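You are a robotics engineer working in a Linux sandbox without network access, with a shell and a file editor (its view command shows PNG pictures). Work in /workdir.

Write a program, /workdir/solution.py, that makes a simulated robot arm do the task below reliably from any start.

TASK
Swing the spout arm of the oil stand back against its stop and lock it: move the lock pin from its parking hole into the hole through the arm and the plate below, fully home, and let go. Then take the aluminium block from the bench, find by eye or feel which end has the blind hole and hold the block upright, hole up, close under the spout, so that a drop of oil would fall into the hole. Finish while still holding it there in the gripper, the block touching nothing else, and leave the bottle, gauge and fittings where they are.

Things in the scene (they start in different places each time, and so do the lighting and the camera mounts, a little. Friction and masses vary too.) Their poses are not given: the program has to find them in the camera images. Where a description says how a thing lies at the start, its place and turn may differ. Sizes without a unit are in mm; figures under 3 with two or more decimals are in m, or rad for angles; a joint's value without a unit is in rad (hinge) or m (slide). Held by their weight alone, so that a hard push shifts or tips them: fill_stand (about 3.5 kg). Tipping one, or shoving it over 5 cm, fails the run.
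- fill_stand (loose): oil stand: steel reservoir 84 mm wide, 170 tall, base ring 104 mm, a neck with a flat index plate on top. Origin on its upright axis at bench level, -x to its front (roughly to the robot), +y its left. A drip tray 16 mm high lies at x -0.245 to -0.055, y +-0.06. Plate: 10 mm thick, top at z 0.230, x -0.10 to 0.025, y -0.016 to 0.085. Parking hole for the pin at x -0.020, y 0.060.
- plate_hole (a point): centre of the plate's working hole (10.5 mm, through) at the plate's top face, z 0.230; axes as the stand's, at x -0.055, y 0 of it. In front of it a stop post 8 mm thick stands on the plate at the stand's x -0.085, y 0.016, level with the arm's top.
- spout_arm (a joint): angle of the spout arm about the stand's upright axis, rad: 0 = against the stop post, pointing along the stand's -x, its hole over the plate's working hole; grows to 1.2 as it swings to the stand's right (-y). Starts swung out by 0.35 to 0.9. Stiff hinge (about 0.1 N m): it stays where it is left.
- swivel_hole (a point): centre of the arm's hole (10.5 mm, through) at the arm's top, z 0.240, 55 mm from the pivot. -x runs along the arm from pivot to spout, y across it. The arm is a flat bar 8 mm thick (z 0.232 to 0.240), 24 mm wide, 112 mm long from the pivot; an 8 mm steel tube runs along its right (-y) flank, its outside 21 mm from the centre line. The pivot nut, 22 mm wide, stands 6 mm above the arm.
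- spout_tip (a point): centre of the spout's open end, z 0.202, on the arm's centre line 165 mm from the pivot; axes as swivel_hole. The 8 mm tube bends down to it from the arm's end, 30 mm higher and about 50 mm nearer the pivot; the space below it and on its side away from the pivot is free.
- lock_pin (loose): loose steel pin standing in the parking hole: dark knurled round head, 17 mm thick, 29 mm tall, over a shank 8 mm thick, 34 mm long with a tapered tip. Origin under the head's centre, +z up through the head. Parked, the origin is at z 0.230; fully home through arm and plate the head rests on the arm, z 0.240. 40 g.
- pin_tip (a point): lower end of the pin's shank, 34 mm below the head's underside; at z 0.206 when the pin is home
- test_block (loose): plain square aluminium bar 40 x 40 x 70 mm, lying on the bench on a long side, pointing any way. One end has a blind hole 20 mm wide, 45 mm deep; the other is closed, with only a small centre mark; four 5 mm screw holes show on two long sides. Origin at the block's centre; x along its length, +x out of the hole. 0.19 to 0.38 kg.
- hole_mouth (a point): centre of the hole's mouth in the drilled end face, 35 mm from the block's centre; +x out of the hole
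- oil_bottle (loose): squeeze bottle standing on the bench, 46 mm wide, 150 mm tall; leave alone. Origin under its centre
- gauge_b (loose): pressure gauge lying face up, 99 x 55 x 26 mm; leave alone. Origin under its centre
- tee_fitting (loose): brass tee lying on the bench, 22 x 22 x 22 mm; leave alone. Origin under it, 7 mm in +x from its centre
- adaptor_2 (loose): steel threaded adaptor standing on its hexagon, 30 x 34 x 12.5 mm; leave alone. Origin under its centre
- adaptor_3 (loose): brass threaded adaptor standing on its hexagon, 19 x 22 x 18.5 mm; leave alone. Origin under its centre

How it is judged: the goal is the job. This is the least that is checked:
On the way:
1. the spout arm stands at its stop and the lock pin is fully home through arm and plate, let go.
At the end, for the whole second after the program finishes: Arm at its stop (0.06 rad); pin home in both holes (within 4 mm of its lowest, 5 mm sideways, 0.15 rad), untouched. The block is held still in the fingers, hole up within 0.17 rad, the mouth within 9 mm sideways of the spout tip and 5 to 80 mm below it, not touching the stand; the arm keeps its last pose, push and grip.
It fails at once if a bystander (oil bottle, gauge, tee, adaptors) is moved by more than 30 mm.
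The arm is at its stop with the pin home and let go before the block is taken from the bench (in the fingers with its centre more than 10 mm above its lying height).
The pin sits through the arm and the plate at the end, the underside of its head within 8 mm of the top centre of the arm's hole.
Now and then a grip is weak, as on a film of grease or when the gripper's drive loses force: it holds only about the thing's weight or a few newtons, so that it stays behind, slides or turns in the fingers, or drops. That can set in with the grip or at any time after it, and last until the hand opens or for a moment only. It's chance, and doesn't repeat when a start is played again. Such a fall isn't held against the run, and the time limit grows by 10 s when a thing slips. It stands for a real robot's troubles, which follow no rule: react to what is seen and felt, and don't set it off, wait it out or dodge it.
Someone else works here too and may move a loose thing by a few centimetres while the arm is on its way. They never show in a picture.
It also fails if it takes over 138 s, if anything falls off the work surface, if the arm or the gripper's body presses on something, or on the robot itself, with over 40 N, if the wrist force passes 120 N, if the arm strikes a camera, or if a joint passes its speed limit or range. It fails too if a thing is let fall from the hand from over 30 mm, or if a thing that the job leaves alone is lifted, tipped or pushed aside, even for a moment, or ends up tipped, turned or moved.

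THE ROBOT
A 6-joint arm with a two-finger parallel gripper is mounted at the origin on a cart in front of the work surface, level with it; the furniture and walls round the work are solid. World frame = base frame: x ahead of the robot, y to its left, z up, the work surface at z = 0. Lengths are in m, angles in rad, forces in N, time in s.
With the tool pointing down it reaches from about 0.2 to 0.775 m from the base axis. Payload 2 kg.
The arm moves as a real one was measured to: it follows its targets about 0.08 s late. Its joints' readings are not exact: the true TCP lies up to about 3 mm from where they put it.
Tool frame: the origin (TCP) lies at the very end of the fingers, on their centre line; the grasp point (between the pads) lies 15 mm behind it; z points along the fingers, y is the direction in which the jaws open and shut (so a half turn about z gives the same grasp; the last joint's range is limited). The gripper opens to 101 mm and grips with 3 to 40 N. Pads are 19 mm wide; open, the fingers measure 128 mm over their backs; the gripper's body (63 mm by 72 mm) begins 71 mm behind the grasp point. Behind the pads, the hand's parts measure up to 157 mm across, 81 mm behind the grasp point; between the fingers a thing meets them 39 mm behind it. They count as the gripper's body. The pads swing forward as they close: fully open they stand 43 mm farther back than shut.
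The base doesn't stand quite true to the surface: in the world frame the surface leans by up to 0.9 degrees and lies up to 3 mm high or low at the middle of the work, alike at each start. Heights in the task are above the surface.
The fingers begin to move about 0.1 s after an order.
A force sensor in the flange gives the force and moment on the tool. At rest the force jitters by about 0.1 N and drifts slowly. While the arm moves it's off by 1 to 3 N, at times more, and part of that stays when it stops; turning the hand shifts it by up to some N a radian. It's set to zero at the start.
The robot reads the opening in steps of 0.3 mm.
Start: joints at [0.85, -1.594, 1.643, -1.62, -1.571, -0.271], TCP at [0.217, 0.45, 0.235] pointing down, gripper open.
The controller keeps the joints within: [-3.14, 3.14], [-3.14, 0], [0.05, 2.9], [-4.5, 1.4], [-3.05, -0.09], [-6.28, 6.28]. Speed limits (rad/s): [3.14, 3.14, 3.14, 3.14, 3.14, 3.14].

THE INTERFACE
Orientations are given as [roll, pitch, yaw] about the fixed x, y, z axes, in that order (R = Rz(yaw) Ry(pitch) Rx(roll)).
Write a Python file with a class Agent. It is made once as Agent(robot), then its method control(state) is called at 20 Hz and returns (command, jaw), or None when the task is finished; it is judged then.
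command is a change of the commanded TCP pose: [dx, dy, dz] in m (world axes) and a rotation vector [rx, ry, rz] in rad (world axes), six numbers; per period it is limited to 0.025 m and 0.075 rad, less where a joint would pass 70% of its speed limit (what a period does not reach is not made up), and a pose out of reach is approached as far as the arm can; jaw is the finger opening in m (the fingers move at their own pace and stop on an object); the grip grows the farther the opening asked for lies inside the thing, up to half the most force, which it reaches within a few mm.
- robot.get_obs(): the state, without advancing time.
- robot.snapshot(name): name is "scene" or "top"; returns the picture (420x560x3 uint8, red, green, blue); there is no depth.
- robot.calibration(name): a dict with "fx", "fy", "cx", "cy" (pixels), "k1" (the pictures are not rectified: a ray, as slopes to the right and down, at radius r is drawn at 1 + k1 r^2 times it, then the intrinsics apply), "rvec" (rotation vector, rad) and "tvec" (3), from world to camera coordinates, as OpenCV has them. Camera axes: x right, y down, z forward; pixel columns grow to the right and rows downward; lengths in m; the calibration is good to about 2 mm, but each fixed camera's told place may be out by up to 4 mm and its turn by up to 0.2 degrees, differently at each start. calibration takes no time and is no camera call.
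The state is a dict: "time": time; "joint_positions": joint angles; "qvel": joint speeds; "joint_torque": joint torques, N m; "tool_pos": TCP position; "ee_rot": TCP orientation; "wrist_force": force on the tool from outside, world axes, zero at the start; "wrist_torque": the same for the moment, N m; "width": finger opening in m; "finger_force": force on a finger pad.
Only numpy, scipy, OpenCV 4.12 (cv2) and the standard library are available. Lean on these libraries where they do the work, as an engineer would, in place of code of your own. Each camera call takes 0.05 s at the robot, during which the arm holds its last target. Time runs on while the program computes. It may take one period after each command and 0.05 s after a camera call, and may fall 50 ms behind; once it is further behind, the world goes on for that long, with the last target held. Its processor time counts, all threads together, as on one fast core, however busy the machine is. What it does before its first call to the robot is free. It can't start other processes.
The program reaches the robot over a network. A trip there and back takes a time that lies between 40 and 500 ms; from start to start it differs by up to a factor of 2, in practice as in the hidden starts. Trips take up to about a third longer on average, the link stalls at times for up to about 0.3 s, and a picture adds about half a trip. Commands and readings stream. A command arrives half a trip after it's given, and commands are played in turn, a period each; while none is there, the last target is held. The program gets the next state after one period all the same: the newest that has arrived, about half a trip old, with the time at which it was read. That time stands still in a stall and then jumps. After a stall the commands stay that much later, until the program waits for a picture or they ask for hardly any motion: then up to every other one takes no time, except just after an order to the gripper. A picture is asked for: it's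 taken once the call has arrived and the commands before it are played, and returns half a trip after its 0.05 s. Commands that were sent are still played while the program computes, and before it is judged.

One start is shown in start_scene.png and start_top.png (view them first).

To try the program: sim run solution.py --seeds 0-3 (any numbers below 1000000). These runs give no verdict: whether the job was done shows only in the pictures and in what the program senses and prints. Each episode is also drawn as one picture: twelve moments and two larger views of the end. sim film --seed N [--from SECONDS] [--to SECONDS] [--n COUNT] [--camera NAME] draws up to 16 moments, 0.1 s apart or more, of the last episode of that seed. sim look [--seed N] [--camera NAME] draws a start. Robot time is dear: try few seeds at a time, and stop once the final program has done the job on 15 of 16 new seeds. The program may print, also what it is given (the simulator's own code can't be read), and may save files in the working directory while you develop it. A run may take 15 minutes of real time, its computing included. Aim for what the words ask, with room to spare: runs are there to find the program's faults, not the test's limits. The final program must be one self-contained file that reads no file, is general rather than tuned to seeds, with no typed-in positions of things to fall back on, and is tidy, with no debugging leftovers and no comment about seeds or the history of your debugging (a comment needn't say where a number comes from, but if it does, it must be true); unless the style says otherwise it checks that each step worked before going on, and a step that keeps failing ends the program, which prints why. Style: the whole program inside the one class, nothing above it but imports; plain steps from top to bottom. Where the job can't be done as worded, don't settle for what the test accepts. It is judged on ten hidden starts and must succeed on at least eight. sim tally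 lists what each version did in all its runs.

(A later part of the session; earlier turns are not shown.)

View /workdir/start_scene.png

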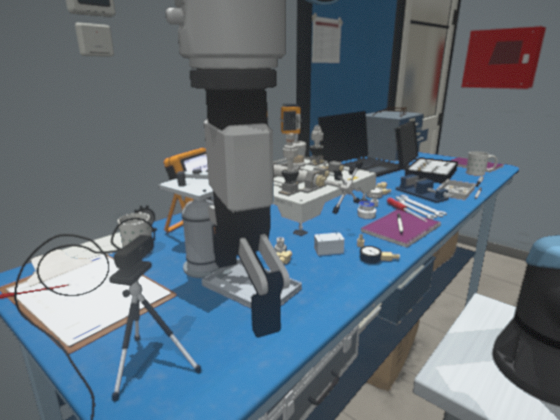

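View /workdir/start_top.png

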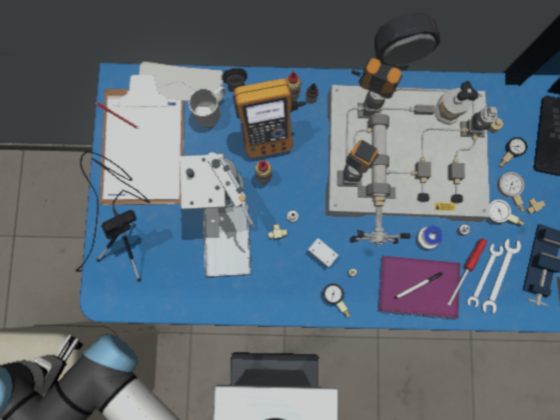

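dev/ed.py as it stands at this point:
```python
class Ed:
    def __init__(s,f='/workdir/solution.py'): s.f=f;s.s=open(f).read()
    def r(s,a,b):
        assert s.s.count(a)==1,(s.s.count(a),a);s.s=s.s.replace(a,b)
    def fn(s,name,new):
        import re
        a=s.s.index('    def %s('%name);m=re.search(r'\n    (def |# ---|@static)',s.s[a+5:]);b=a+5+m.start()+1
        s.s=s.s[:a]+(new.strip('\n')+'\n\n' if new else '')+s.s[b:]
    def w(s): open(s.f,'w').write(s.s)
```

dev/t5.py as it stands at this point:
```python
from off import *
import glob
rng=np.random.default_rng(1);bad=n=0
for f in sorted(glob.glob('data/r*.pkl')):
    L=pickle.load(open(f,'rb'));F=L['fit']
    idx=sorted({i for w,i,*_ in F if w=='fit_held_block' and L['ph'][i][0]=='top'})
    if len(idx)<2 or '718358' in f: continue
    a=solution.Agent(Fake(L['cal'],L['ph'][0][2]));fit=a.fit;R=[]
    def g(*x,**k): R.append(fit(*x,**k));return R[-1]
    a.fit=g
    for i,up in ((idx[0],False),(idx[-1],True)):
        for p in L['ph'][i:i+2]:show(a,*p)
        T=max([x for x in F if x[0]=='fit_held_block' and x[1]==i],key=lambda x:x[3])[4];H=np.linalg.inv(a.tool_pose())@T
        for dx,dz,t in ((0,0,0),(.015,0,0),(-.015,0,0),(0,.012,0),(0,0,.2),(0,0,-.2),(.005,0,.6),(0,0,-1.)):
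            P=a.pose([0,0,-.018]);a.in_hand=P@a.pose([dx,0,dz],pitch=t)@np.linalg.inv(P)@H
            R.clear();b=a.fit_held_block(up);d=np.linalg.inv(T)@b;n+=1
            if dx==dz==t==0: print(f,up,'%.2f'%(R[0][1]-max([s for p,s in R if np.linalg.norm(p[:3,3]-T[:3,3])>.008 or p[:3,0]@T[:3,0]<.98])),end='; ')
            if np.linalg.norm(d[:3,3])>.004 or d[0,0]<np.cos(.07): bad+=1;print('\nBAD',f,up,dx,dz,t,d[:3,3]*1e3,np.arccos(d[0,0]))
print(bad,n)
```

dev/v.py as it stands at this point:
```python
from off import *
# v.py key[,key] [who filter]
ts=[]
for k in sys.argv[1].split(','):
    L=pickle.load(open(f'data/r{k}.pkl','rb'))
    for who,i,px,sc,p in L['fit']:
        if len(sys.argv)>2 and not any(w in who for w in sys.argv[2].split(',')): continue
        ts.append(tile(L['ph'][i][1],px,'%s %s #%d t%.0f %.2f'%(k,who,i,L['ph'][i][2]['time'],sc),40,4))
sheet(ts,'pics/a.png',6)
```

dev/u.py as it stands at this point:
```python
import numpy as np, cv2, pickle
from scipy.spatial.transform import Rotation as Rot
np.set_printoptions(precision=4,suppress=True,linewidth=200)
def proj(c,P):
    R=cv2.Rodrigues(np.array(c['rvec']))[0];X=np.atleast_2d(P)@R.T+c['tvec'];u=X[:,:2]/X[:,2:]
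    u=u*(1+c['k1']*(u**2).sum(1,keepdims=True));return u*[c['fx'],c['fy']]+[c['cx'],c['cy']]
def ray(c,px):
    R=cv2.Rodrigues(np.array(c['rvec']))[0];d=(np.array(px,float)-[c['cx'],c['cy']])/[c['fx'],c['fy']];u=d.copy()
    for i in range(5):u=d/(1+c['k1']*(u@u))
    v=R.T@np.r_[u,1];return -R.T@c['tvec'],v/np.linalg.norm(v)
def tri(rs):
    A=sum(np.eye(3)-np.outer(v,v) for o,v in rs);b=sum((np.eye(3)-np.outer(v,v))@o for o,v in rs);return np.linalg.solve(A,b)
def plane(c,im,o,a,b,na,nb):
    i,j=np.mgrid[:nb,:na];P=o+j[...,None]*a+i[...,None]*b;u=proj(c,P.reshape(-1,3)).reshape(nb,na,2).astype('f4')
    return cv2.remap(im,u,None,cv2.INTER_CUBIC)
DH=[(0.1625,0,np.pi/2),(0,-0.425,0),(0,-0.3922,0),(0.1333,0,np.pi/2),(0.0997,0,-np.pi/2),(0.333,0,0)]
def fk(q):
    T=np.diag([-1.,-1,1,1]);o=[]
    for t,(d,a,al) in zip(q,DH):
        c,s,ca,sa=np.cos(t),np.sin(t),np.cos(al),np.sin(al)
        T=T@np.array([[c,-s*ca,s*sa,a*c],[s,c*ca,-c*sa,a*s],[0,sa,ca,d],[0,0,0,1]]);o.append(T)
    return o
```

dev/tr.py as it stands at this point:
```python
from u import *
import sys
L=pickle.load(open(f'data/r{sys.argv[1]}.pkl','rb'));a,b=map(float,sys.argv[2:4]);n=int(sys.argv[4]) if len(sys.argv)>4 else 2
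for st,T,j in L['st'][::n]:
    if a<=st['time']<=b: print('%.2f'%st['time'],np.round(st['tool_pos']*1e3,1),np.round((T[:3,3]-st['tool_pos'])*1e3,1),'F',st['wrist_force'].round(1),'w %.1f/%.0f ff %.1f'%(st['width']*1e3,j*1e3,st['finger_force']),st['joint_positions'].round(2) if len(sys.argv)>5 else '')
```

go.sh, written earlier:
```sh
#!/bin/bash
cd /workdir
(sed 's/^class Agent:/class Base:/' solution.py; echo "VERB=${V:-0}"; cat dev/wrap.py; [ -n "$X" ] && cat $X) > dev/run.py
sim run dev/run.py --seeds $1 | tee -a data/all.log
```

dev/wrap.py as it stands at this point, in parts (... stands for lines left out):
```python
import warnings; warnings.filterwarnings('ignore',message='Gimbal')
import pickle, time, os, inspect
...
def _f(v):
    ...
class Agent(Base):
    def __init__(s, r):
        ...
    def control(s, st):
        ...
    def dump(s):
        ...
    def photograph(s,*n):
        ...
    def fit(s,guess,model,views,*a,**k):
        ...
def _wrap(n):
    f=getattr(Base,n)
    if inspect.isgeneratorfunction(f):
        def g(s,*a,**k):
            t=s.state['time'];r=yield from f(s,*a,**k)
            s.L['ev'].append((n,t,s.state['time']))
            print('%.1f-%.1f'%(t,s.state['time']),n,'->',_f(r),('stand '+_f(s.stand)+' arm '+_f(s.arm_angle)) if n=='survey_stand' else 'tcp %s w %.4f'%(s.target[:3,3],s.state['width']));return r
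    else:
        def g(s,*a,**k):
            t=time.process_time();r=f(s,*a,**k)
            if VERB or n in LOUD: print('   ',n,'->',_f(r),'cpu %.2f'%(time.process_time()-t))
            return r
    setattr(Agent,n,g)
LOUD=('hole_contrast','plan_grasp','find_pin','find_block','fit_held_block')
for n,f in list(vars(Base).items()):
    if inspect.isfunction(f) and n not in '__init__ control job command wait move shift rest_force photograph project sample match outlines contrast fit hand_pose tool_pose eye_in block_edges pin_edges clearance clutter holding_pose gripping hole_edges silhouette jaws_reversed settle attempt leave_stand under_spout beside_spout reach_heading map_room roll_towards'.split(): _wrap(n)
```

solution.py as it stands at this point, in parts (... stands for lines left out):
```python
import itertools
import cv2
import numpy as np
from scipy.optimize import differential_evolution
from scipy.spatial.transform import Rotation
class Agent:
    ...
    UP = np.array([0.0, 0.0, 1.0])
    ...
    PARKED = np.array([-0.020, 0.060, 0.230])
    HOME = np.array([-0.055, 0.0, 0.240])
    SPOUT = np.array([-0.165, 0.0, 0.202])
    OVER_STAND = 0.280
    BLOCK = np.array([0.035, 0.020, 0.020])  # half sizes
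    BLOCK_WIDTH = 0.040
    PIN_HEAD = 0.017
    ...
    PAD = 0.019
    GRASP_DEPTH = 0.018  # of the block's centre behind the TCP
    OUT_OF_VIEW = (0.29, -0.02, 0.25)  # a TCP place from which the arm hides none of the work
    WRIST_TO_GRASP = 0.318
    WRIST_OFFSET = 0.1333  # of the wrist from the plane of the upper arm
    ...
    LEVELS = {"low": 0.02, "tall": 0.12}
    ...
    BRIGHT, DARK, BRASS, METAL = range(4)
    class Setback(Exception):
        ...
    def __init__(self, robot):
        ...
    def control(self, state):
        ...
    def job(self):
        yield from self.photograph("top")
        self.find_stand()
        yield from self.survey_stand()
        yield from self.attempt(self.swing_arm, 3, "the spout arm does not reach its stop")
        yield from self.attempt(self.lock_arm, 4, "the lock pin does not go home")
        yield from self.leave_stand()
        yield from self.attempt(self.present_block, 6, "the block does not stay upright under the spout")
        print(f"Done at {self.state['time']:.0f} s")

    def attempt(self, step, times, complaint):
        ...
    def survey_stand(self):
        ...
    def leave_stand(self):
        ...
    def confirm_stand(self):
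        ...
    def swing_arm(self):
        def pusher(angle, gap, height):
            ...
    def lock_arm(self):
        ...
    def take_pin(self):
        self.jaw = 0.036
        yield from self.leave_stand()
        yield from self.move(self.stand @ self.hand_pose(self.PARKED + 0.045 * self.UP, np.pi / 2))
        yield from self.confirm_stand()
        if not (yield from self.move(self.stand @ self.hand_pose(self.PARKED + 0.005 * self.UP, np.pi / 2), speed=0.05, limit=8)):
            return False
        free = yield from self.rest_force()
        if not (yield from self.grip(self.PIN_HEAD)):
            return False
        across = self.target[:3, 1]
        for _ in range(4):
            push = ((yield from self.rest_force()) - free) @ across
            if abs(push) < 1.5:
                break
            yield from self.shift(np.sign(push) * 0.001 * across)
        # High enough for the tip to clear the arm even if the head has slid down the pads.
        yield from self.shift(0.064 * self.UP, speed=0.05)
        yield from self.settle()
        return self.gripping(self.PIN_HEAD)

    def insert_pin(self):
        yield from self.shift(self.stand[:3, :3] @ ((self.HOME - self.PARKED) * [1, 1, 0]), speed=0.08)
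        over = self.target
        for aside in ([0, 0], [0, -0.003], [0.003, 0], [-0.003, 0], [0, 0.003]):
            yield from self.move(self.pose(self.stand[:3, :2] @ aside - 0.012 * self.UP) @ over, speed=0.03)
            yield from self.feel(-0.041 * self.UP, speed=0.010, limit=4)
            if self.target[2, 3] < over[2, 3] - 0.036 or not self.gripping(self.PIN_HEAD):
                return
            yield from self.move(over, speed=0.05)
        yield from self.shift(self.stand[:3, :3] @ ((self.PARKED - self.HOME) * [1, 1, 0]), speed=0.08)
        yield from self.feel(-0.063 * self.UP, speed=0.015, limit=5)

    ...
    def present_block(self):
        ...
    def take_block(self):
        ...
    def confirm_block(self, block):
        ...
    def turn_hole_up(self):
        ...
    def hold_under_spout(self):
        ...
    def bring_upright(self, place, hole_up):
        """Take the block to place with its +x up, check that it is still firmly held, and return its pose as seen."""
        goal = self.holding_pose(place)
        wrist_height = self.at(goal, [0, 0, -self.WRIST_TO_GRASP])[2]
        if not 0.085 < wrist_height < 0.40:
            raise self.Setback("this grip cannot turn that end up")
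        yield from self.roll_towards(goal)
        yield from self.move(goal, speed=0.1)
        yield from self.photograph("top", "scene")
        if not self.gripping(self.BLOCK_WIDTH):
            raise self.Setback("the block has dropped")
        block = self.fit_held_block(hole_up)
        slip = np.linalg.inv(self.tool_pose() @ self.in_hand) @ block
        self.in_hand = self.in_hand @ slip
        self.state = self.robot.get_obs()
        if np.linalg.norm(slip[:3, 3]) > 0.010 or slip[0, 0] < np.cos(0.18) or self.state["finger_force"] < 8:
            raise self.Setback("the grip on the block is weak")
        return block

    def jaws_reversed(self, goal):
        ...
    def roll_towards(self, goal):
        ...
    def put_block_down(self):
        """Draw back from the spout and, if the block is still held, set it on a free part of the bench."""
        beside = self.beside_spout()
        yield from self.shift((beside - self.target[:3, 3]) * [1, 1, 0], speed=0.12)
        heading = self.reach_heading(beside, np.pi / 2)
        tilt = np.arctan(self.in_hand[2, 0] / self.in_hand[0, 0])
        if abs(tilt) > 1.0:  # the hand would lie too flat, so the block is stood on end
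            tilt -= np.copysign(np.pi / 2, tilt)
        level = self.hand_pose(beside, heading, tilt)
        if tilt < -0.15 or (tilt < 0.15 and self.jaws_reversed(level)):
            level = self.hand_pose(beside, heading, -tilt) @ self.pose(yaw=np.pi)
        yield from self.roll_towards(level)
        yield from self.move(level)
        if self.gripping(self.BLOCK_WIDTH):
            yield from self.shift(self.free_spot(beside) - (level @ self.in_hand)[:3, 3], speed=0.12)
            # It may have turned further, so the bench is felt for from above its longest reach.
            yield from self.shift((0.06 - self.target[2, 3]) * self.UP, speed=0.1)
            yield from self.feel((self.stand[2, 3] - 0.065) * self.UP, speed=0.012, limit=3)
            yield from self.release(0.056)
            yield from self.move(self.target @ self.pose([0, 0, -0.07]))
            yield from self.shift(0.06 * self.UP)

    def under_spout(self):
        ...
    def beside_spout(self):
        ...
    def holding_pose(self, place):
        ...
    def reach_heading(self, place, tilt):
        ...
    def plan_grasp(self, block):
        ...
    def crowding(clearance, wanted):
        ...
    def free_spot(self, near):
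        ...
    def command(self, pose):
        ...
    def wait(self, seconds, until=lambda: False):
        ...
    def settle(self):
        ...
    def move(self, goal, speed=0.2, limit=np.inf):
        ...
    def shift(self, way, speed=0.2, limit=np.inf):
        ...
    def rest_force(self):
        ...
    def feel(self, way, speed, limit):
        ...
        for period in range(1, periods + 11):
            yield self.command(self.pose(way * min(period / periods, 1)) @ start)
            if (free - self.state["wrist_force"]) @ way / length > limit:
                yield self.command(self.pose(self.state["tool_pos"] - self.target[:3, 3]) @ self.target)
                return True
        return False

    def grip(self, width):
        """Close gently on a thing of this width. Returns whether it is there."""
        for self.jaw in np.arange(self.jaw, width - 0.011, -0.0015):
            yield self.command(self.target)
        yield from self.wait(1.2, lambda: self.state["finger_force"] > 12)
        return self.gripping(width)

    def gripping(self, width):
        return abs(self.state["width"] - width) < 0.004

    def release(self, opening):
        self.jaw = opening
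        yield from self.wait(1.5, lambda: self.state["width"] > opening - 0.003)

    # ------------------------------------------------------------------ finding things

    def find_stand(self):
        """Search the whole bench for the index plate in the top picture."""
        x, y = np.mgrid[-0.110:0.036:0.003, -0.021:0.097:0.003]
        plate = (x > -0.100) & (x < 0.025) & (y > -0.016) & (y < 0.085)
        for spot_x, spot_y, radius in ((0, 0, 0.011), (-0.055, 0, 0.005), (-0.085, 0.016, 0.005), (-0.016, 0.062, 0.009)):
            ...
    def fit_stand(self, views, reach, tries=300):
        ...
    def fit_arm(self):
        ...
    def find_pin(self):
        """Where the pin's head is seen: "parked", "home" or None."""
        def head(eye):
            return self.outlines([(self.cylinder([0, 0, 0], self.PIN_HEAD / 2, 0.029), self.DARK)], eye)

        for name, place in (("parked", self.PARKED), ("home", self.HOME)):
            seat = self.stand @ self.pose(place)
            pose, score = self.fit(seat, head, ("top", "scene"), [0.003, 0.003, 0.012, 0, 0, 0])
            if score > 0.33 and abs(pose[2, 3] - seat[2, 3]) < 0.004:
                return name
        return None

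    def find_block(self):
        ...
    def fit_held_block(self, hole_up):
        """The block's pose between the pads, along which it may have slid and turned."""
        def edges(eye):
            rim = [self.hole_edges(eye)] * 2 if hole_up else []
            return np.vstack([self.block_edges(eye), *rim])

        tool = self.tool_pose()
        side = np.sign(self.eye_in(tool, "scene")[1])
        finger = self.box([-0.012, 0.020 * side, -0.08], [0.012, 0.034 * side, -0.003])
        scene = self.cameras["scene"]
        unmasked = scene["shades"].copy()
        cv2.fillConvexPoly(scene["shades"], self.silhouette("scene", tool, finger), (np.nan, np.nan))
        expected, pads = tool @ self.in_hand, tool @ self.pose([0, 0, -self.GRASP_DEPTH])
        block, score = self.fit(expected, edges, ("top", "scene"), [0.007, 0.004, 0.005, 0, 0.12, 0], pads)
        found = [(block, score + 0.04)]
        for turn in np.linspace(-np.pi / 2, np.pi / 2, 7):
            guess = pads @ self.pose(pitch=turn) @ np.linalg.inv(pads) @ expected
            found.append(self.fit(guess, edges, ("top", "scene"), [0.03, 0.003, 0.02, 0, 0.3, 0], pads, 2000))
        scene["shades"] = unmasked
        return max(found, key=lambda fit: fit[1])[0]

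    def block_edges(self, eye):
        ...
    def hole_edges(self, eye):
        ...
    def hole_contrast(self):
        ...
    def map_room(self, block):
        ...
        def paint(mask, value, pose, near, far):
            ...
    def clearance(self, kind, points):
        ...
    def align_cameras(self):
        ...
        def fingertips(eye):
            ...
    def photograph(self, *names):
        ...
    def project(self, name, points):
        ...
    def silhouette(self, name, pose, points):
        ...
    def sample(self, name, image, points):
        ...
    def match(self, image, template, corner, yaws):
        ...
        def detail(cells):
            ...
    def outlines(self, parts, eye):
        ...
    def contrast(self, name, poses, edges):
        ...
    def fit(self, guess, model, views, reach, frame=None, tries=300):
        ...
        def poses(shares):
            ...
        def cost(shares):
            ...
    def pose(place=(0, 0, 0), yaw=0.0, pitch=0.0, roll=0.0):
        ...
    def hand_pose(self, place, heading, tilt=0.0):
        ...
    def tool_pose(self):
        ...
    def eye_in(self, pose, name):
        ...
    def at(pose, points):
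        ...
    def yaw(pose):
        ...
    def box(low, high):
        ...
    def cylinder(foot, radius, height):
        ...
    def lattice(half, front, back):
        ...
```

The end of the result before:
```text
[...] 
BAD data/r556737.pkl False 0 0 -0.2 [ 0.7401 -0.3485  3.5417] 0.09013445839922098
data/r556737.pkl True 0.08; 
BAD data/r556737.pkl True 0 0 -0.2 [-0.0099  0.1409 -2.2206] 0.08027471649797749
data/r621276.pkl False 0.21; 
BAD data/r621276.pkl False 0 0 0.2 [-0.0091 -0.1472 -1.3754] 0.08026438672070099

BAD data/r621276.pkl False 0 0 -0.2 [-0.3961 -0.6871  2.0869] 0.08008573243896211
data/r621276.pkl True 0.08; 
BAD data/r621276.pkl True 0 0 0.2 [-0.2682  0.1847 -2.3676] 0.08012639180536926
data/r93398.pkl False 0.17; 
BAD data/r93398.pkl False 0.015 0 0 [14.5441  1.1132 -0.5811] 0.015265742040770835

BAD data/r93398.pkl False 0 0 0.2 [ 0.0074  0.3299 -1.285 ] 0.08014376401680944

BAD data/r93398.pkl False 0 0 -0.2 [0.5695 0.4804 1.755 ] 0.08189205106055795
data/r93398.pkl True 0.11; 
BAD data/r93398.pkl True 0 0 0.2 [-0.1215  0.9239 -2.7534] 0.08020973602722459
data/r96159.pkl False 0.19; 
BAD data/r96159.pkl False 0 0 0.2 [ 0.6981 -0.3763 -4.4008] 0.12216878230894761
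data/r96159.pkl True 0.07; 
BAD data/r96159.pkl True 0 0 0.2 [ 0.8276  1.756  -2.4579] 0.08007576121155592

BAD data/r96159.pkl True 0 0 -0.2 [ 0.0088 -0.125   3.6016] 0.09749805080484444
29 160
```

```bash
cd /workdir/dev; python3 - <<'E'
from ed import *
e=Ed()
e.r('''        scene["shades"] = unmasked
        return max(found, key=lambda fit: fit[1])[0]''','''        block, _ = max(found, key=lambda fit: fit[1])
        block, _ = self.fit(block, edges, ("top", "scene"), [0.005, 0.002, 0.005, 0, 0.15, 0], pads)
        scene["shades"] = unmasked
        return block''')
e.r("score + 0.04","score + 0.03")
e.w()
E
cd ..; python3 dev/t5.py | grep -E "^BAD|160$" | cut -c1-120; cat > dev/x2.py <<'E'
_tb=Agent.take_block
def take_block(s):
    if not hasattr(s,'inj'):
        s.inj=int(open('/workdir/data/n').read());open('/workdir/data/n','w').write(str(s.inj+1));print('INJECT',s.inj)
        yield from _tb(s)
        b=s.beside_spout()
        yield from s.move(s.hand_pose(b,1.2))
        if s.inj%3==2:   # lying in the tray
            p=s.at(s.stand,[-0.185,0,0.0]); 
        yield from s.put_block_down()
        yield from s.move(s.hand_pose(s.OUT_OF_VIEW,1.05)); yield from s.photograph('top','scene')
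        B=s.find_block();h=s.yaw(B)%np.pi
        t=0.75 if s.inj%3==2 else -0.7
        g=s.hand_pose(B[:3,3],h,t)@s.pose([0,0,.012]);s.jaw=.056
        yield from s.move(s.pose([0,0,.1])@g);yield from s.move(g,speed=.05);yield from s.grip(.04);yield from s.shift([0,0,.07])
        u=s.hand_pose(s.target[:3,3],1.2,t if t>0 else t+np.pi/2);yield from s.move(u)
        if s.inj%3: yield from s.shift((s.at(s.stand,[-0.175,0.01,0])-u[:3,3])*[1,1,0])
        yield from s.feel(np.array([0,0,-.08]),.015,3);yield from s.release(.056);yield from s.move(s.target@s.pose([0,0,-.09]))
        yield from s.shift([-.03,-.08,.03])
        print('INJECTED',s.state['time'])
    yield from _tb(s)
Agent.take_block=take_block
E
echo 0 > data/n; for i in 1 2; do X=dev/x2.py dev/go.sh 13 | sed -n '1,2p;/INJECT /,$p' | cut -c1-210; done
```

```text
data/r217791.pkl False 0.19; data/r217791.pkl True 0.07; data/r294226.pkl False 0.20; data/r294226.pkl True 0.07; data/r
seed 13: ran (18.97 s, 0.53 s of it while the program computed)
  peaks (forces smoothed over 0.04 s; joint_speed as a share of its limit): {'wrist_N': 4.7, 'joint_speed': 0.4}
seed 13: ran (19.17 s, 0.54 s of it while the program computed)
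  peaks (forces smoothed over 0.04 s; joint_speed as a share of its limit): {'wrist_N': 5.67, 'joint_speed': 0.4}
```

```bash
cd /workdir; tail -22 data/all.log | cut -c1-200;  python3 dev/t5.py | grep -oE "^BAD.*|[0-9]+ [0-9]+$"
```

```text
    0.5-3.9 survey_stand -> None stand [ 0.6742  0.1689  0.      0.      0.     -0.2548] arm 0.8400
    6.7-7.5 confirm_stand -> None tcp [0.6351 0.092  0.28  ] w -0.0000
    11.4-13.2 feel -> True tcp [0.5949 0.1548 0.2239] w -0.0000
    14.1-17.3 survey_stand -> None stand [ 0.6743  0.1682  0.0004  0.      0.     -0.2527] arm -0.0240
    3.9-17.3 swing_arm -> None tcp [0.4983 0.287  0.19  ] w -0.0000
        find_pin -> None cpu 0.02
    Stopped at 16 s: the lock pin is not in its parking hole
seed 13 drawn, picture: /workdir/pics/film_18_13.png
1 run
seed 13: ran (19.17 s, 0.54 s of it while the program computed)
  peaks (forces smoothed over 0.04 s; joint_speed as a share of its limit): {'wrist_N': 5.67, 'joint_speed': 0.4}
  printed:
    LOG 354984
    0.5-3.9 survey_stand -> None stand [ 0.6742  0.1689  0.      0.      0.     -0.2548] arm 0.8400
    6.7-7.5 confirm_stand -> None tcp [0.6351 0.092  0.28  ] w -0.0000
    11.4-13.3 feel -> True tcp [0.5949 0.1551 0.2239] w -0.0000
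    14.2-17.5 survey_stand -> None stand [ 0.6739  0.1683  0.0007  0.      0.     -0.2632] arm -0.0160
    3.9-17.5 swing_arm -> None tcp [0.4983 0.287  0.19  ] w -0.0000
        find_pin -> None cpu 0.02
    Stopped at 16 s: the lock pin is not in its parking hole
seed 13 drawn, picture: /workdir/pics/film_19_13.png
1 run
0 144
```

```bash
cd /workdir; python3 dev/v.py 354984,718358,294226,556737,621276,96159 find_pin; python3 - <<'E'
import sys;sys.path.insert(0,'dev')
from u import *
L=pickle.load(open('data/r354984.pkl','rb'))
for x in L['fit']:
    if x[0]=='find_pin':print(x[3],x[4][:3,3])
E
```

View /workdir/pics/a.png

```text
0.6328554153442383 [0.6684 0.2312 0.2359]
0.6328554153442383 [0.6684 0.2312 0.2359]
0.24361854791641235 [0.6194 0.1825 0.2497]
0.24361854791641235 [0.6194 0.1825 0.2497]
```

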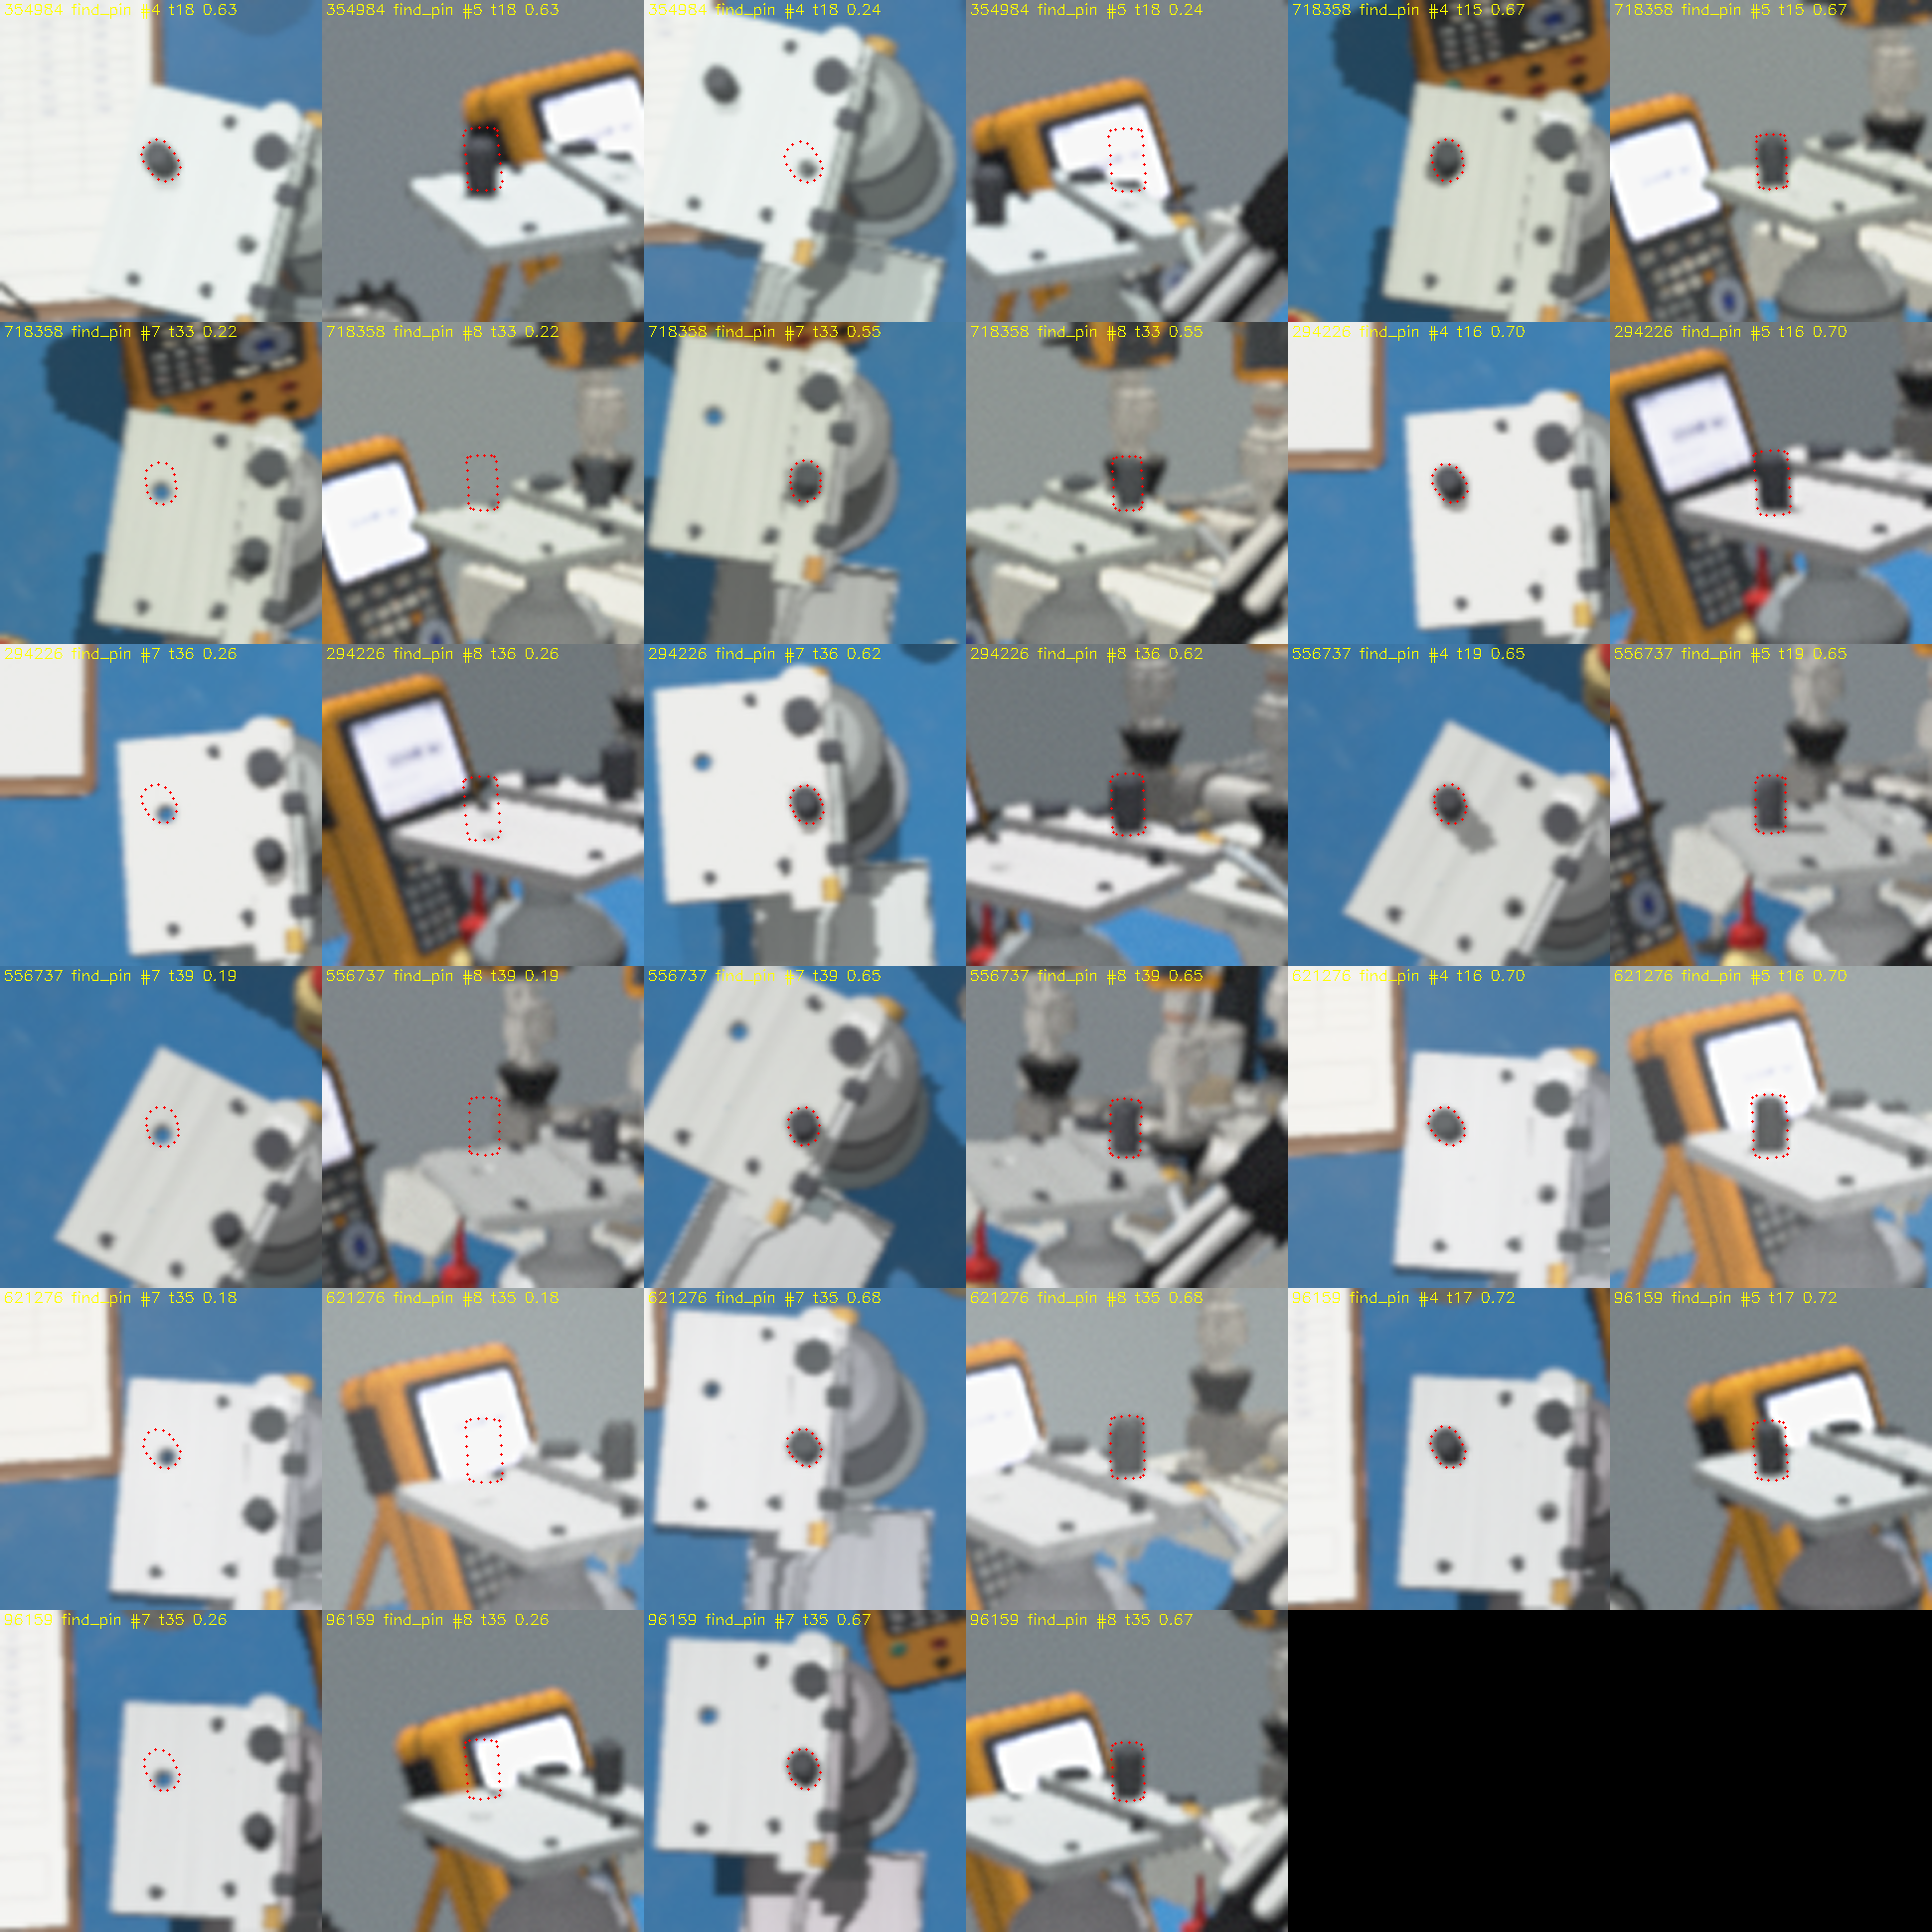

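```bash
cd /workdir/dev; python3 - <<'E'
from ed import *
e=Ed()
e.r('''            pose, score = self.fit(seat, head, ("top", "scene"), [0.003, 0.003, 0.012, 0, 0, 0])
            if score > 0.33 and abs(pose[2, 3] - seat[2, 3]) < 0.004:''','''            _, seated = self.fit(seat, head, ("top", "scene"), [0.003, 0.003, 0.002, 0, 0, 0])
            _, raised = self.fit(self.pose(0.015 * self.UP) @ seat, head, ("top", "scene"), [0.003, 0.003, 0.010, 0, 0, 0])
            if seated > max(0.42, raised - 0.07):''')
e.r('Where the pin\'s head is seen:','Where the pin\'s head is seen seated:')
e.w()
E
cd ..; echo 0 > data/n; for i in 13 15; do X=dev/x2.py dev/go.sh $i | sed -n '1,2p;/Stopped/p;/LOG/p;/INJECT /,$p' | cut -c1-210; done
```

```text
seed 13: ran (69.81 s, 2.99 s of it while the program computed)
  peaks (forces smoothed over 0.04 s; joint_speed as a share of its limit): {'wrist_N': 5.27, 'joint_speed': 0.56}; upsets: ['test_block was moved 32 mm at 42.1 s']
    LOG 354984
    INJECT 0
        find_block -> [ 0.4582 -0.13    0.0193  0.      0.      3.1173] cpu 0.15
        plan_grasp -> [ 0.3882 -0.13    0.0813  3.1416  0.     -0.0243] [ 0.4582 -0.13    0.0513  3.1416  0.     -0.0243] [ 0.4582 -0.13    0.0013  3.1416  0.     -0.0243] 0.0560 cpu 0.08
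    44.0-44.7 confirm_block -> False tcp [ 0.4582 -0.13    0.0513] w 0.0559
    Setback at 47 s: the block has been moved
        find_block -> [ 0.441  -0.1571  0.0189  0.      0.      0.0006] cpu 0.16
        plan_grasp -> [ 0.371  -0.1571  0.0809  3.1416  0.      0.0006] [ 0.441  -0.1571  0.0509  3.1416  0.      0.0006] [ 0.441  -0.1571  0.0009  3.1416  0.      0.0006] 0.0560 cpu 0.08
    52.8-53.6 confirm_block -> True tcp [ 0.441  -0.1571  0.0509] w 0.0559
    55.5-56.6 grip -> True tcp [ 0.441  -0.1571  0.0009] w 0.0398
    46.6-58.7 take_block -> None tcp [ 0.371  -0.1571  0.1009] w 0.0398
        fit_held_block -> [ 0.4449  0.0852  0.1404 -3.1221 -1.561  -2.1111] cpu 0.36
    60.9-64.8 bring_upright -> [ 0.4449  0.0852  0.1404 -3.1221 -1.561  -2.1111] tcp [0.4541 0.1026 0.1422] w 0.0398
        hole_contrast -> 0.5755 cpu 0.01
    58.7-64.8 turn_hole_up -> None tcp [0.4541 0.1026 0.1422] w 0.0398
        fit_held_block -> [ 0.5149  0.2126  0.142   0.0073 -1.562   1.2827] cpu 0.50
    64.8-68.3 bring_upright -> [ 0.5149  0.2126  0.142   0.0073 -1.562   1.2827] tcp [0.5199 0.231  0.1438] w 0.0398
        hole_contrast -> 0.6029 cpu 0.01
    64.8-68.3 hold_under_spout -> None tcp [0.5199 0.231  0.1438] w 0.0398
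    46.6-68.3 present_block -> None tcp [0.5199 0.231  0.1438] w 0.0398
    Done at 68 s
seed 13 drawn, picture: /workdir/pics/film_20_13.png
1 run
seed 15: stopped at 90.62 s: the arm or the gripper's body pressed on something with over 40 N (gripper body/arm wrist3 on spout_arm c16) (90.62 s, 2.29 s of it while the program computed)
  peaks (forces smoothed over 0.04 s; joint_speed as a share of its limit): {'wrist_N': 44.9, 'joint_speed': 0.4}
    LOG 212054
    INJECT 1
        find_block -> [0.4591 0.0582 0.017  0.     0.     0.0147] cpu 0.16
        plan_grasp -> [0.3891 0.0582 0.079  3.1416 0.     0.0147] [0.4591 0.0582 0.049  3.1416 0.     0.0147] [ 0.4591  0.0582 -0.001   3.1416  0.      0.0147] 0.0560 cpu 0.08
    68.0-68.7 confirm_block -> True tcp [0.4591 0.0582 0.049 ] w 0.0559
    70.7-71.8 grip -> True tcp [ 0.4591  0.0582 -0.001 ] w 0.0398
    61.8-73.9 take_block -> None tcp [0.3891 0.0582 0.099 ] w 0.0398
    77.2-83.7 feel -> True tcp [ 0.4     0.0919 -0.0017] w 0.0398
    83.7-84.4 release -> None tcp [ 0.4     0.0919 -0.0017] w 0.0551
    75.4-85.3 put_block_down -> None tcp [0.4    0.0919 0.1283] w 0.0559
        find_block -> [0.4001 0.0934 0.0162 0.     0.     1.1701] cpu 0.16
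seed 15 drawn, picture: /workdir/pics/film_21_15.png
1 run
```

```bash
cd /workdir; grep -A36 "LOG 212054" data/all.log | cut -c1-150; python3 dev/tr.py 212054 21.5 27 4
```

```text
    LOG 212054
    0.6-3.8 survey_stand -> None stand [ 0.6105  0.1889 -0.0021  0.      0.     -0.1617] arm 0.5960
    6.3-7.3 confirm_stand -> None tcp [0.5604 0.1188 0.2779] w -0.0000
    10.6-12.8 feel -> True tcp [0.5329 0.1681 0.2217] w -0.0000
    13.6-16.8 survey_stand -> None stand [ 0.6105  0.1886 -0.0016  0.      0.     -0.1651] arm -0.0120
    3.8-16.8 swing_arm -> None tcp [0.4244 0.2902 0.1879] w -0.0000
        find_pin -> parked cpu 0.02
    18.9-19.7 confirm_stand -> None tcp [0.6006 0.2511 0.2734] w 0.0361
    21.4-22.6 grip -> True tcp [0.6006 0.2511 0.2334] w 0.0162
    16.8-24.7 take_pin -> False tcp [0.6006 0.2511 0.2974] w 0.0074
    24.7-25.4 release -> None tcp [0.6006 0.2511 0.2974] w 0.0327
    25.9-29.1 survey_stand -> None stand [ 0.6105  0.1888 -0.0015  0.      0.     -0.1647] arm -0.0120
        find_pin -> parked cpu 0.02
    Setback at 29 s: the pin is not home
        find_pin -> parked cpu 0.02
    31.2-32.0 confirm_stand -> None tcp [0.6006 0.2513 0.2735] w 0.0361
    33.7-35.1 grip -> True tcp [0.6006 0.2513 0.2335] w 0.0159
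    29.1-37.2 take_pin -> False tcp [0.6006 0.2513 0.2975] w 0.0074
    37.2-38.0 release -> None tcp [0.6006 0.2513 0.2975] w 0.0335
    38.5-41.8 survey_stand -> None stand [ 0.6108  0.1889 -0.0017  0.      0.     -0.1625] arm -0.0120
        find_pin -> parked cpu 0.02
    Setback at 42 s: the pin is not home
        find_pin -> parked cpu 0.02
    43.9-44.7 confirm_stand -> None tcp [0.6008 0.2513 0.2733] w 0.0361
    46.3-47.5 grip -> True tcp [0.6008 0.2513 0.2333] w 0.0162
    41.8-49.6 take_pin -> True tcp [0.6008 0.2513 0.2973] w 0.0159
    51.1-56.4 feel -> False tcp [0.5565 0.1978 0.2443] w 0.0159
    49.6-56.4 insert_pin -> None tcp [0.5565 0.1978 0.2443] w 0.0159
    56.4-57.1 release -> None tcp [0.5565 0.1978 0.2443] w 0.0341
    57.7-60.9 survey_stand -> None stand [ 0.6106  0.1888 -0.0011  0.      0.     -0.163 ] arm -0.0080
        find_pin -> home cpu 0.04
    41.8-60.9 lock_arm -> None tcp [0.4248 0.2903 0.1883] w -0.0000
    INJECT 1
        find_block -> [0.4591 0.0582 0.017  0.     0.     0.0147] cpu 0.16
        plan_grasp -> [0.3891 0.0582 0.079  3.1416 0.     0.0147] [0.4591 0.0582 0.049  3.1416 0.     0.0147] [ 0.4591  0.0582 -0.001   3.1416  0.    
    68.0-68.7 confirm_block -> True tcp [0.4591 0.0582 0.049 ] w 0.0559
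    70.7-71.8 grip -> True tcp [ 0.4591  0.0582 -0.001 ] w 0.0398
21.64 [600.6 251.1 233.4] [ 0. -0.  0.] F [-0.5 -0.   0.9] w 36.1/28 ff 0.0 
21.85 [600.6 251.1 233.4] [ 0.  0. -0.] F [-0.3  0.2  1.4] w 36.1/22 ff 0.0 
22.07 [600.6 251.1 233.4] [ 0. -0. -0.] F [-0.4  0.1  1. ] w 31.8/16 ff 0.0 
22.24 [600.6 251.1 233.4] [ 0. -0. -0.] F [-0.5 -0.   1. ] w 27.0/10 ff 0.0 
22.47 [600.6 251.1 233.4] [ 0.  0. -0.] F [-0.3 -0.3  1. ] w 20.4/7 ff 0.0 
22.62 [600.7 251.1 233.5] [-0.  -0.  -0.1] F [-1.1 -0.2  4.8] w 16.2/7 ff 13.8 
22.84 [600.7 251.1 233.6] [-0.1 -0.  -0.2] F [-0.7  0.1  1.2] w 16.5/7 ff 8.2 
23.02 [600.7 251.1 233.4] [-0.  -0.   3.4] F [-0.8  0.1  1.3] w 16.8/7 ff 2.9 
23.25 [600.7 251.1 233.4] [-0.  -0.  12.9] F [-0.7 -0.   1.4] w 16.8/7 ff 2.9 
23.46 [600.6 251.1 234. ] [ 0.1  0.  25.9] F [-0.7  0.3  0.3] w 16.8/7 ff 2.8 
23.66 [600.6 251.1 239.8] [ 0.1  0.  34.8] F [-0.8  0.   0. ] w 16.8/7 ff 2.6 
23.86 [600.6 251.1 250.5] [ 0.   0.  36.9] F [-1.2 -0.  -0.4] w 16.5/7 ff 2.6 
24.02 [600.7 251.1 261.8] [-0.  -0.  33.7] F [-0.6  0.5  0.9] w 7.7/7 ff 0.0 
24.26 [600.7 251.1 279.2] [-0.  -0.  18.3] F [-1.   0.3 -0.2] w 7.4/7 ff 0.0 
24.47 [600.7 251.1 291. ] [-0.  -0.   6.4] F [-0.5  0.1 -0.2] w 7.4/7 ff 0.0 
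24.66 [600.7 251.1 296.7] [-0.  -0.   0.7] F [-0.3  0.4  0.3] w 7.4/7 ff 0.0 
24.84 [600.7 251.1 297.4] [-0. -0. -0.] F [-0.6  0.3 -0.5] w 7.4/34 ff 0.0 
25.04 [600.6 251.1 297.4] [ 0.  0. -0.] F [-0.4  0.4 -0.2] w 7.4/34 ff 0.0 
25.25 [600.6 251.1 297.4] [ 0. -0. -0.] F [-0.3  0.4 -0.1] w 16.8/34 ff 0.0 
25.43 [600.6 251.1 297.4] [ 0.  -0.   2.9] F [-0.2  0.4 -0.2] w 34.1/34 ff 0.0 
25.60 [600.6 251.1 297.4] [ 0.   0.  19.6] F [-0.3  0.3 -0.2] w 34.1/34 ff 0.0 
25.87 [600.6 251.1 297.6] [ 0.1  0.  29.8] F [-0.5  0.7 -0.8] w 34.1/34 ff 0.0 
26.06 [600.6 251.1 307.1] [-11.7   2.6  17. ] F [-0.9  0.2  0.4] w 34.1/0 ff 0.0 
26.26 [600.8 251.1 323.5] [-44.1   9.8  -8.3] F [-0.6  0.4  1.1] w 34.1/0 ff 0.0 
26.47 [598.6 251.6 326.7] [-85.9  19.2 -23.8] F [ 0.7 -0.2  0.5] w 29.0/0 ff 0.0 
26.66 [579.9 255.9 321.4] [-111.2   24.8  -30.7] F [-0.   0.1  1.3] w 4.5/0 ff 0.0 
26.86 [542.8 264.1 311.3] [-106.3   23.8  -29.6] F [ 0.7 -0.2  1.8] w -0.0/0 ff 0.0
```

```bash
cd /workdir/dev; python3 - <<'E'
from ed import *
e=Ed()
e.fn('grip','''
    def grip(self, width):
        """Close gently on a thing of this width, anew if the grip feels weak. Returns whether the thing is there."""
        opening = self.jaw
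        for tries_left in (2, 1, 0):
            for self.jaw in np.arange(opening, width - 0.011, -0.0015):
                yield self.command(self.target)
            yield from self.wait(1.2, self.firm)
            yield from self.wait(0.3)
            if self.firm() or not self.gripping(width) or not tries_left:
                return self.gripping(width)
            yield from self.release(opening)

    def firm(self):
        return self.state["finger_force"] > 10
''')
e.r('''        yield from self.shift(0.064 * self.UP, speed=0.05)
        yield from self.settle()
        return self.gripping(self.PIN_HEAD)
''','''        yield from self.shift(0.064 * self.UP, speed=0.06)
        yield from self.settle()
        if self.gripping(self.PIN_HEAD) and not self.firm():
            yield from self.feel(-0.063 * self.UP, speed=0.03, limit=4)
            return False
        return self.gripping(self.PIN_HEAD)
''')
e.r("((self.HOME - self.PARKED) * [1, 1, 0]), speed=0.08)","((self.HOME - self.PARKED) * [1, 1, 0]), speed=0.13)")
e.r("self.lock_arm, 4","self.lock_arm, 5")
e.r('self.state["finger_force"] < 8','not self.firm()')
e.r('''            # It may have turned further, so the bench is felt for from above its longest reach.
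            yield from self.shift((0.06 - self.target[2, 3]) * self.UP, speed=0.1)
            yield from self.feel((self.stand[2, 3] - 0.065) * self.UP, speed=0.012, limit=3)
''','''            block = self.target @ self.in_hand
            height = block[2, 3] - abs(block[2, :3]) @ self.BLOCK - self.stand[2, 3]
            # It may have turned further, so the bench is felt for from well above.
            yield from self.shift((0.025 - height) * self.UP, speed=0.1)
            yield from self.feel(-0.031 * self.UP, speed=0.010, limit=3)
''')
e.w()
w=Ed('wrap.py');w.r("gripping hole_edges","gripping firm hole_edges");w.w()
E
cd ..; cat > dev/x2.py <<'E'
_tb=Agent.take_block
def take_block(s):
    if not hasattr(s,'inj'):
        yield from _tb(s)
        s.inj=int(open('/workdir/data/n').read());open('/workdir/data/n','w').write(str(s.inj+1));print('INJECT',s.inj)
        b=s.beside_spout()
        yield from s.move(s.hand_pose(b,1.2))
        yield from s.put_block_down()
        yield from s.move(s.hand_pose(s.OUT_OF_VIEW,1.05)); yield from s.photograph('top','scene')
        B=s.find_block();h=s.yaw(B)%np.pi
        g=s.hand_pose(B[:3,3],h,.7)@s.pose([0,0,.012]);s.jaw=.056
        yield from s.move(s.pose([0,0,.1])@g);yield from s.move(g,speed=.08);yield from s.grip(.04);yield from s.shift([0,0,.09])
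        s.in_hand=np.linalg.inv(g)@B
        if s.inj%3<2:
            if s.in_hand[2,0]>0: s.in_hand=s.in_hand@s.pose(yaw=np.pi)
            u=s.holding_pose(s.target[:3,3]);yield from s.roll_towards(u);yield from s.move(u)
        if s.inj%3: yield from s.shift((s.at(s.stand,[-0.17,0.01,0])-s.target[:3,3])*[1,1,0])
        yield from s.shift([0,0,-.045 if s.inj%3<2 else -.07])
        yield from s.feel(np.array([0,0,-.04]),.012,3);yield from s.release(.056);yield from s.move(s.target@s.pose([0,0,-.09]))
        yield from s.shift([-.03,-.06,.03])
        print('INJECTED',s.state['time'])
    yield from _tb(s)
Agent.take_block=take_block
E
echo 0 > data/n; for i in 16 17 18; do X=dev/x2.py dev/go.sh $i | sed -n '1,2p;/Stopped/p;/LOG/p;/Setback/p;/INJECTED/,$p' | cut -c1-230; done
```

```text
seed 16: ran (103.63 s, 3.49 s of it while the program computed)
  peaks (forces smoothed over 0.04 s; joint_speed as a share of its limit): {'wrist_N': 41.75, 'joint_speed': 0.69}; upsets: ['test_block was moved 20 mm at 8.5 s']
    LOG 29960
    INJECTED 79.0917
        find_block -> [ 0.413  -0.0299  0.0322  0.8923 -1.5708  0.    ] cpu 0.19
        plan_grasp -> [ 0.3087 -0.0725  0.1163  3.1416 -0.85    0.8923] [ 0.3787 -0.0725  0.0863  3.1416 -0.85    0.8923] [ 0.4183 -0.0234  0.0308  3.1416 -0.85    0.8923] 0.0560 cpu 0.01
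    86.8-87.4 confirm_block -> True tcp [ 0.3787 -0.0725  0.0863] w 0.0559
    90.5-91.9 grip -> True tcp [ 0.4183 -0.0234  0.0308] w 0.0398
    79.1-94.5 take_block -> None tcp [ 0.3087 -0.0725  0.1363] w 0.0398
        fit_held_block -> [ 0.4133 -0.0337  0.1407  0.0068 -1.5059  0.8834] cpu 0.42
    95.9-98.7 bring_upright -> [ 0.4133 -0.0337  0.1407  0.0068 -1.5059  0.8834] tcp [ 0.4199 -0.027   0.1399] w 0.0398
        hole_contrast -> 0.5775 cpu 0.01
    94.5-98.7 turn_hole_up -> None tcp [ 0.4199 -0.027   0.1399] w 0.0398
        fit_held_block -> [ 0.4849  0.0928  0.1404  3.1211 -1.5427 -1.991 ] cpu 0.67
    98.7-102.1 bring_upright -> [ 0.4849  0.0928  0.1404  3.1211 -1.5427 -1.991 ] tcp [0.4893 0.0997 0.141 ] w 0.0398
        hole_contrast -> 0.6113 cpu 0.01
    98.7-102.1 hold_under_spout -> None tcp [0.4893 0.0997 0.141 ] w 0.0398
    34.8-102.1 present_block -> None tcp [0.4893 0.0997 0.141 ] w 0.0398
    Done at 102 s
seed 16 drawn, picture: /workdir/pics/film_22_16.png
1 run
seed 17: ran (127.94 s, 5.41 s of it while the program computed)
  peaks (forces smoothed over 0.04 s; joint_speed as a share of its limit): {'wrist_N': 52.78, 'joint_speed': 0.58}
    LOG 584398
    INJECTED 72.7333
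        find_block -> [ 0.4225  0.1708  0.0337  1.1161 -1.5708  0.    ] cpu 0.90
        plan_grasp -> [0.3034 0.1948 0.1177 3.1416 0.85   2.6869] [0.3734 0.1948 0.0877 3.1416 0.85   2.6869] [0.4301 0.1671 0.0323 3.1416 0.85   2.6869] 0.0560 cpu 0.01
    82.6-83.3 confirm_block -> True tcp [0.3734 0.1948 0.0877] w 0.0559
    86.4-87.8 grip -> True tcp [0.4301 0.1671 0.0323] w 0.0398
    72.7-90.5 take_block -> None tcp [0.3034 0.1948 0.1377] w 0.0398
        fit_held_block -> [ 0.4007  0.048   0.1417 -1.5938 -1.5522 -1.9884] cpu 0.37
    93.1-96.0 bring_upright -> [ 0.4007  0.048   0.1417 -1.5938 -1.5522 -1.9884] tcp [0.4036 0.0541 0.1388] w 0.0398
        hole_contrast -> 0.1720 cpu 0.01
    102.1-105.8 feel -> True tcp [0.4018 0.0493 0.0111] w 0.0398
    105.8-106.4 release -> None tcp [0.4018 0.0493 0.0111] w 0.0542
    96.0-107.3 put_block_down -> None tcp [0.38   0.0075 0.1228] w 0.0559
    Setback at 107 s: this grip cannot turn that end up
    Setback at 107 s: this grip cannot turn that end up
        find_block -> [0.3994 0.0464 0.0171 0.     0.     1.0905] cpu 0.21
        plan_grasp -> [0.3294 0.0464 0.0791 3.1416 0.     1.0905] [0.3994 0.0464 0.0491 3.1416 0.     1.0905] [ 0.3994  0.0464 -0.0009  3.1416  0.      1.0905] 0.0560 cpu 0.10
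    112.3-113.0 confirm_block -> True tcp [0.3994 0.0464 0.0491] w 0.0559
    115.0-116.4 grip -> True tcp [ 0.3994  0.0464 -0.0009] w 0.0398
    107.3-118.5 take_block -> None tcp [0.3294 0.0464 0.0991] w 0.0398
        fit_held_block -> [ 0.3999  0.0454  0.1364 -3.0833 -1.5642 -2.1099] cpu 0.49
    119.1-123.0 bring_upright -> [ 0.3999  0.0454  0.1364 -3.0833 -1.5642 -2.1099] tcp [0.4083 0.0624 0.1402] w 0.0398
        hole_contrast -> 0.5042 cpu 0.01
    118.5-123.0 turn_hole_up -> None tcp [0.4083 0.0624 0.1402] w 0.0398
        fit_held_block -> [ 0.4308  0.1715  0.1397 -0.1829 -1.5698  1.3929] cpu 0.67
    123.0-126.4 bring_upright -> [ 0.4308  0.1715  0.1397 -0.1829 -1.5698  1.3929] tcp [0.4371 0.1893 0.1437] w 0.0398
        hole_contrast -> 0.4915 cpu 0.01
    123.0-126.4 hold_under_spout -> None tcp [0.4371 0.1893 0.1437] w 0.0398
    107.3-126.4 present_block -> None tcp [0.4371 0.1893 0.1437] w 0.0398
    Done at 126 s
seed 17 drawn, picture: /workdir/pics/film_23_17.png
1 run
seed 18: ran (109.82 s, 5.09 s of it while the program computed)
  peaks (forces smoothed over 0.04 s; joint_speed as a share of its limit): {'wrist_N': 44.83, 'joint_speed': 0.5}; upsets: ['test_block was moved 35 mm at 42.6 s']
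    LOG 188515
    Setback at 47 s: the block has been moved
    INJECTED 83.2333
        find_block -> [0.4267 0.1891 0.0201 0.     0.     1.1085] cpu 1.05
        plan_grasp -> [ 0.3425  0.1605  0.0928  3.1416 -0.25    1.1085] [ 0.4125  0.1605  0.0628  3.1416 -0.25    1.1085] [ 0.4191  0.1738  0.0046  3.1416 -0.25    1.1085] 0.0560 cpu 0.09
    89.7-90.5 confirm_block -> True tcp [0.4125 0.1605 0.0628] w 0.0559
    92.9-94.4 grip -> True tcp [0.4191 0.1738 0.0046] w 0.0398
    83.2-96.7 take_block -> None tcp [0.3425 0.1605 0.1128] w 0.0398
        fit_held_block -> [ 0.4004  0.0614  0.1415 -0.0047 -1.5408  1.135 ] cpu 0.52
    100.7-104.6 bring_upright -> [ 0.4004  0.0614  0.1415 -0.0047 -1.5408  1.135 ] tcp [0.4066 0.0757 0.1579] w 0.0398
        hole_contrast -> 0.5752 cpu 0.01
    96.7-104.6 turn_hole_up -> None tcp [0.4066 0.0757 0.1579] w 0.0398
        fit_held_block -> [ 0.4342  0.1862  0.1408  3.1342 -1.5474 -1.9238] cpu 0.67
    104.6-108.2 bring_upright -> [ 0.4342  0.1862  0.1408  3.1342 -1.5474 -1.9238] tcp [0.4388 0.201  0.1577] w 0.0398
        hole_contrast -> 0.5378 cpu 0.01
    104.6-108.2 hold_under_spout -> None tcp [0.4388 0.201  0.1577] w 0.0398
    46.7-108.2 present_block -> None tcp [0.4388 0.201  0.1577] w 0.0398
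    Done at 108 s
seed 18 drawn, picture: /workdir/pics/film_24_18.png
1 run
```

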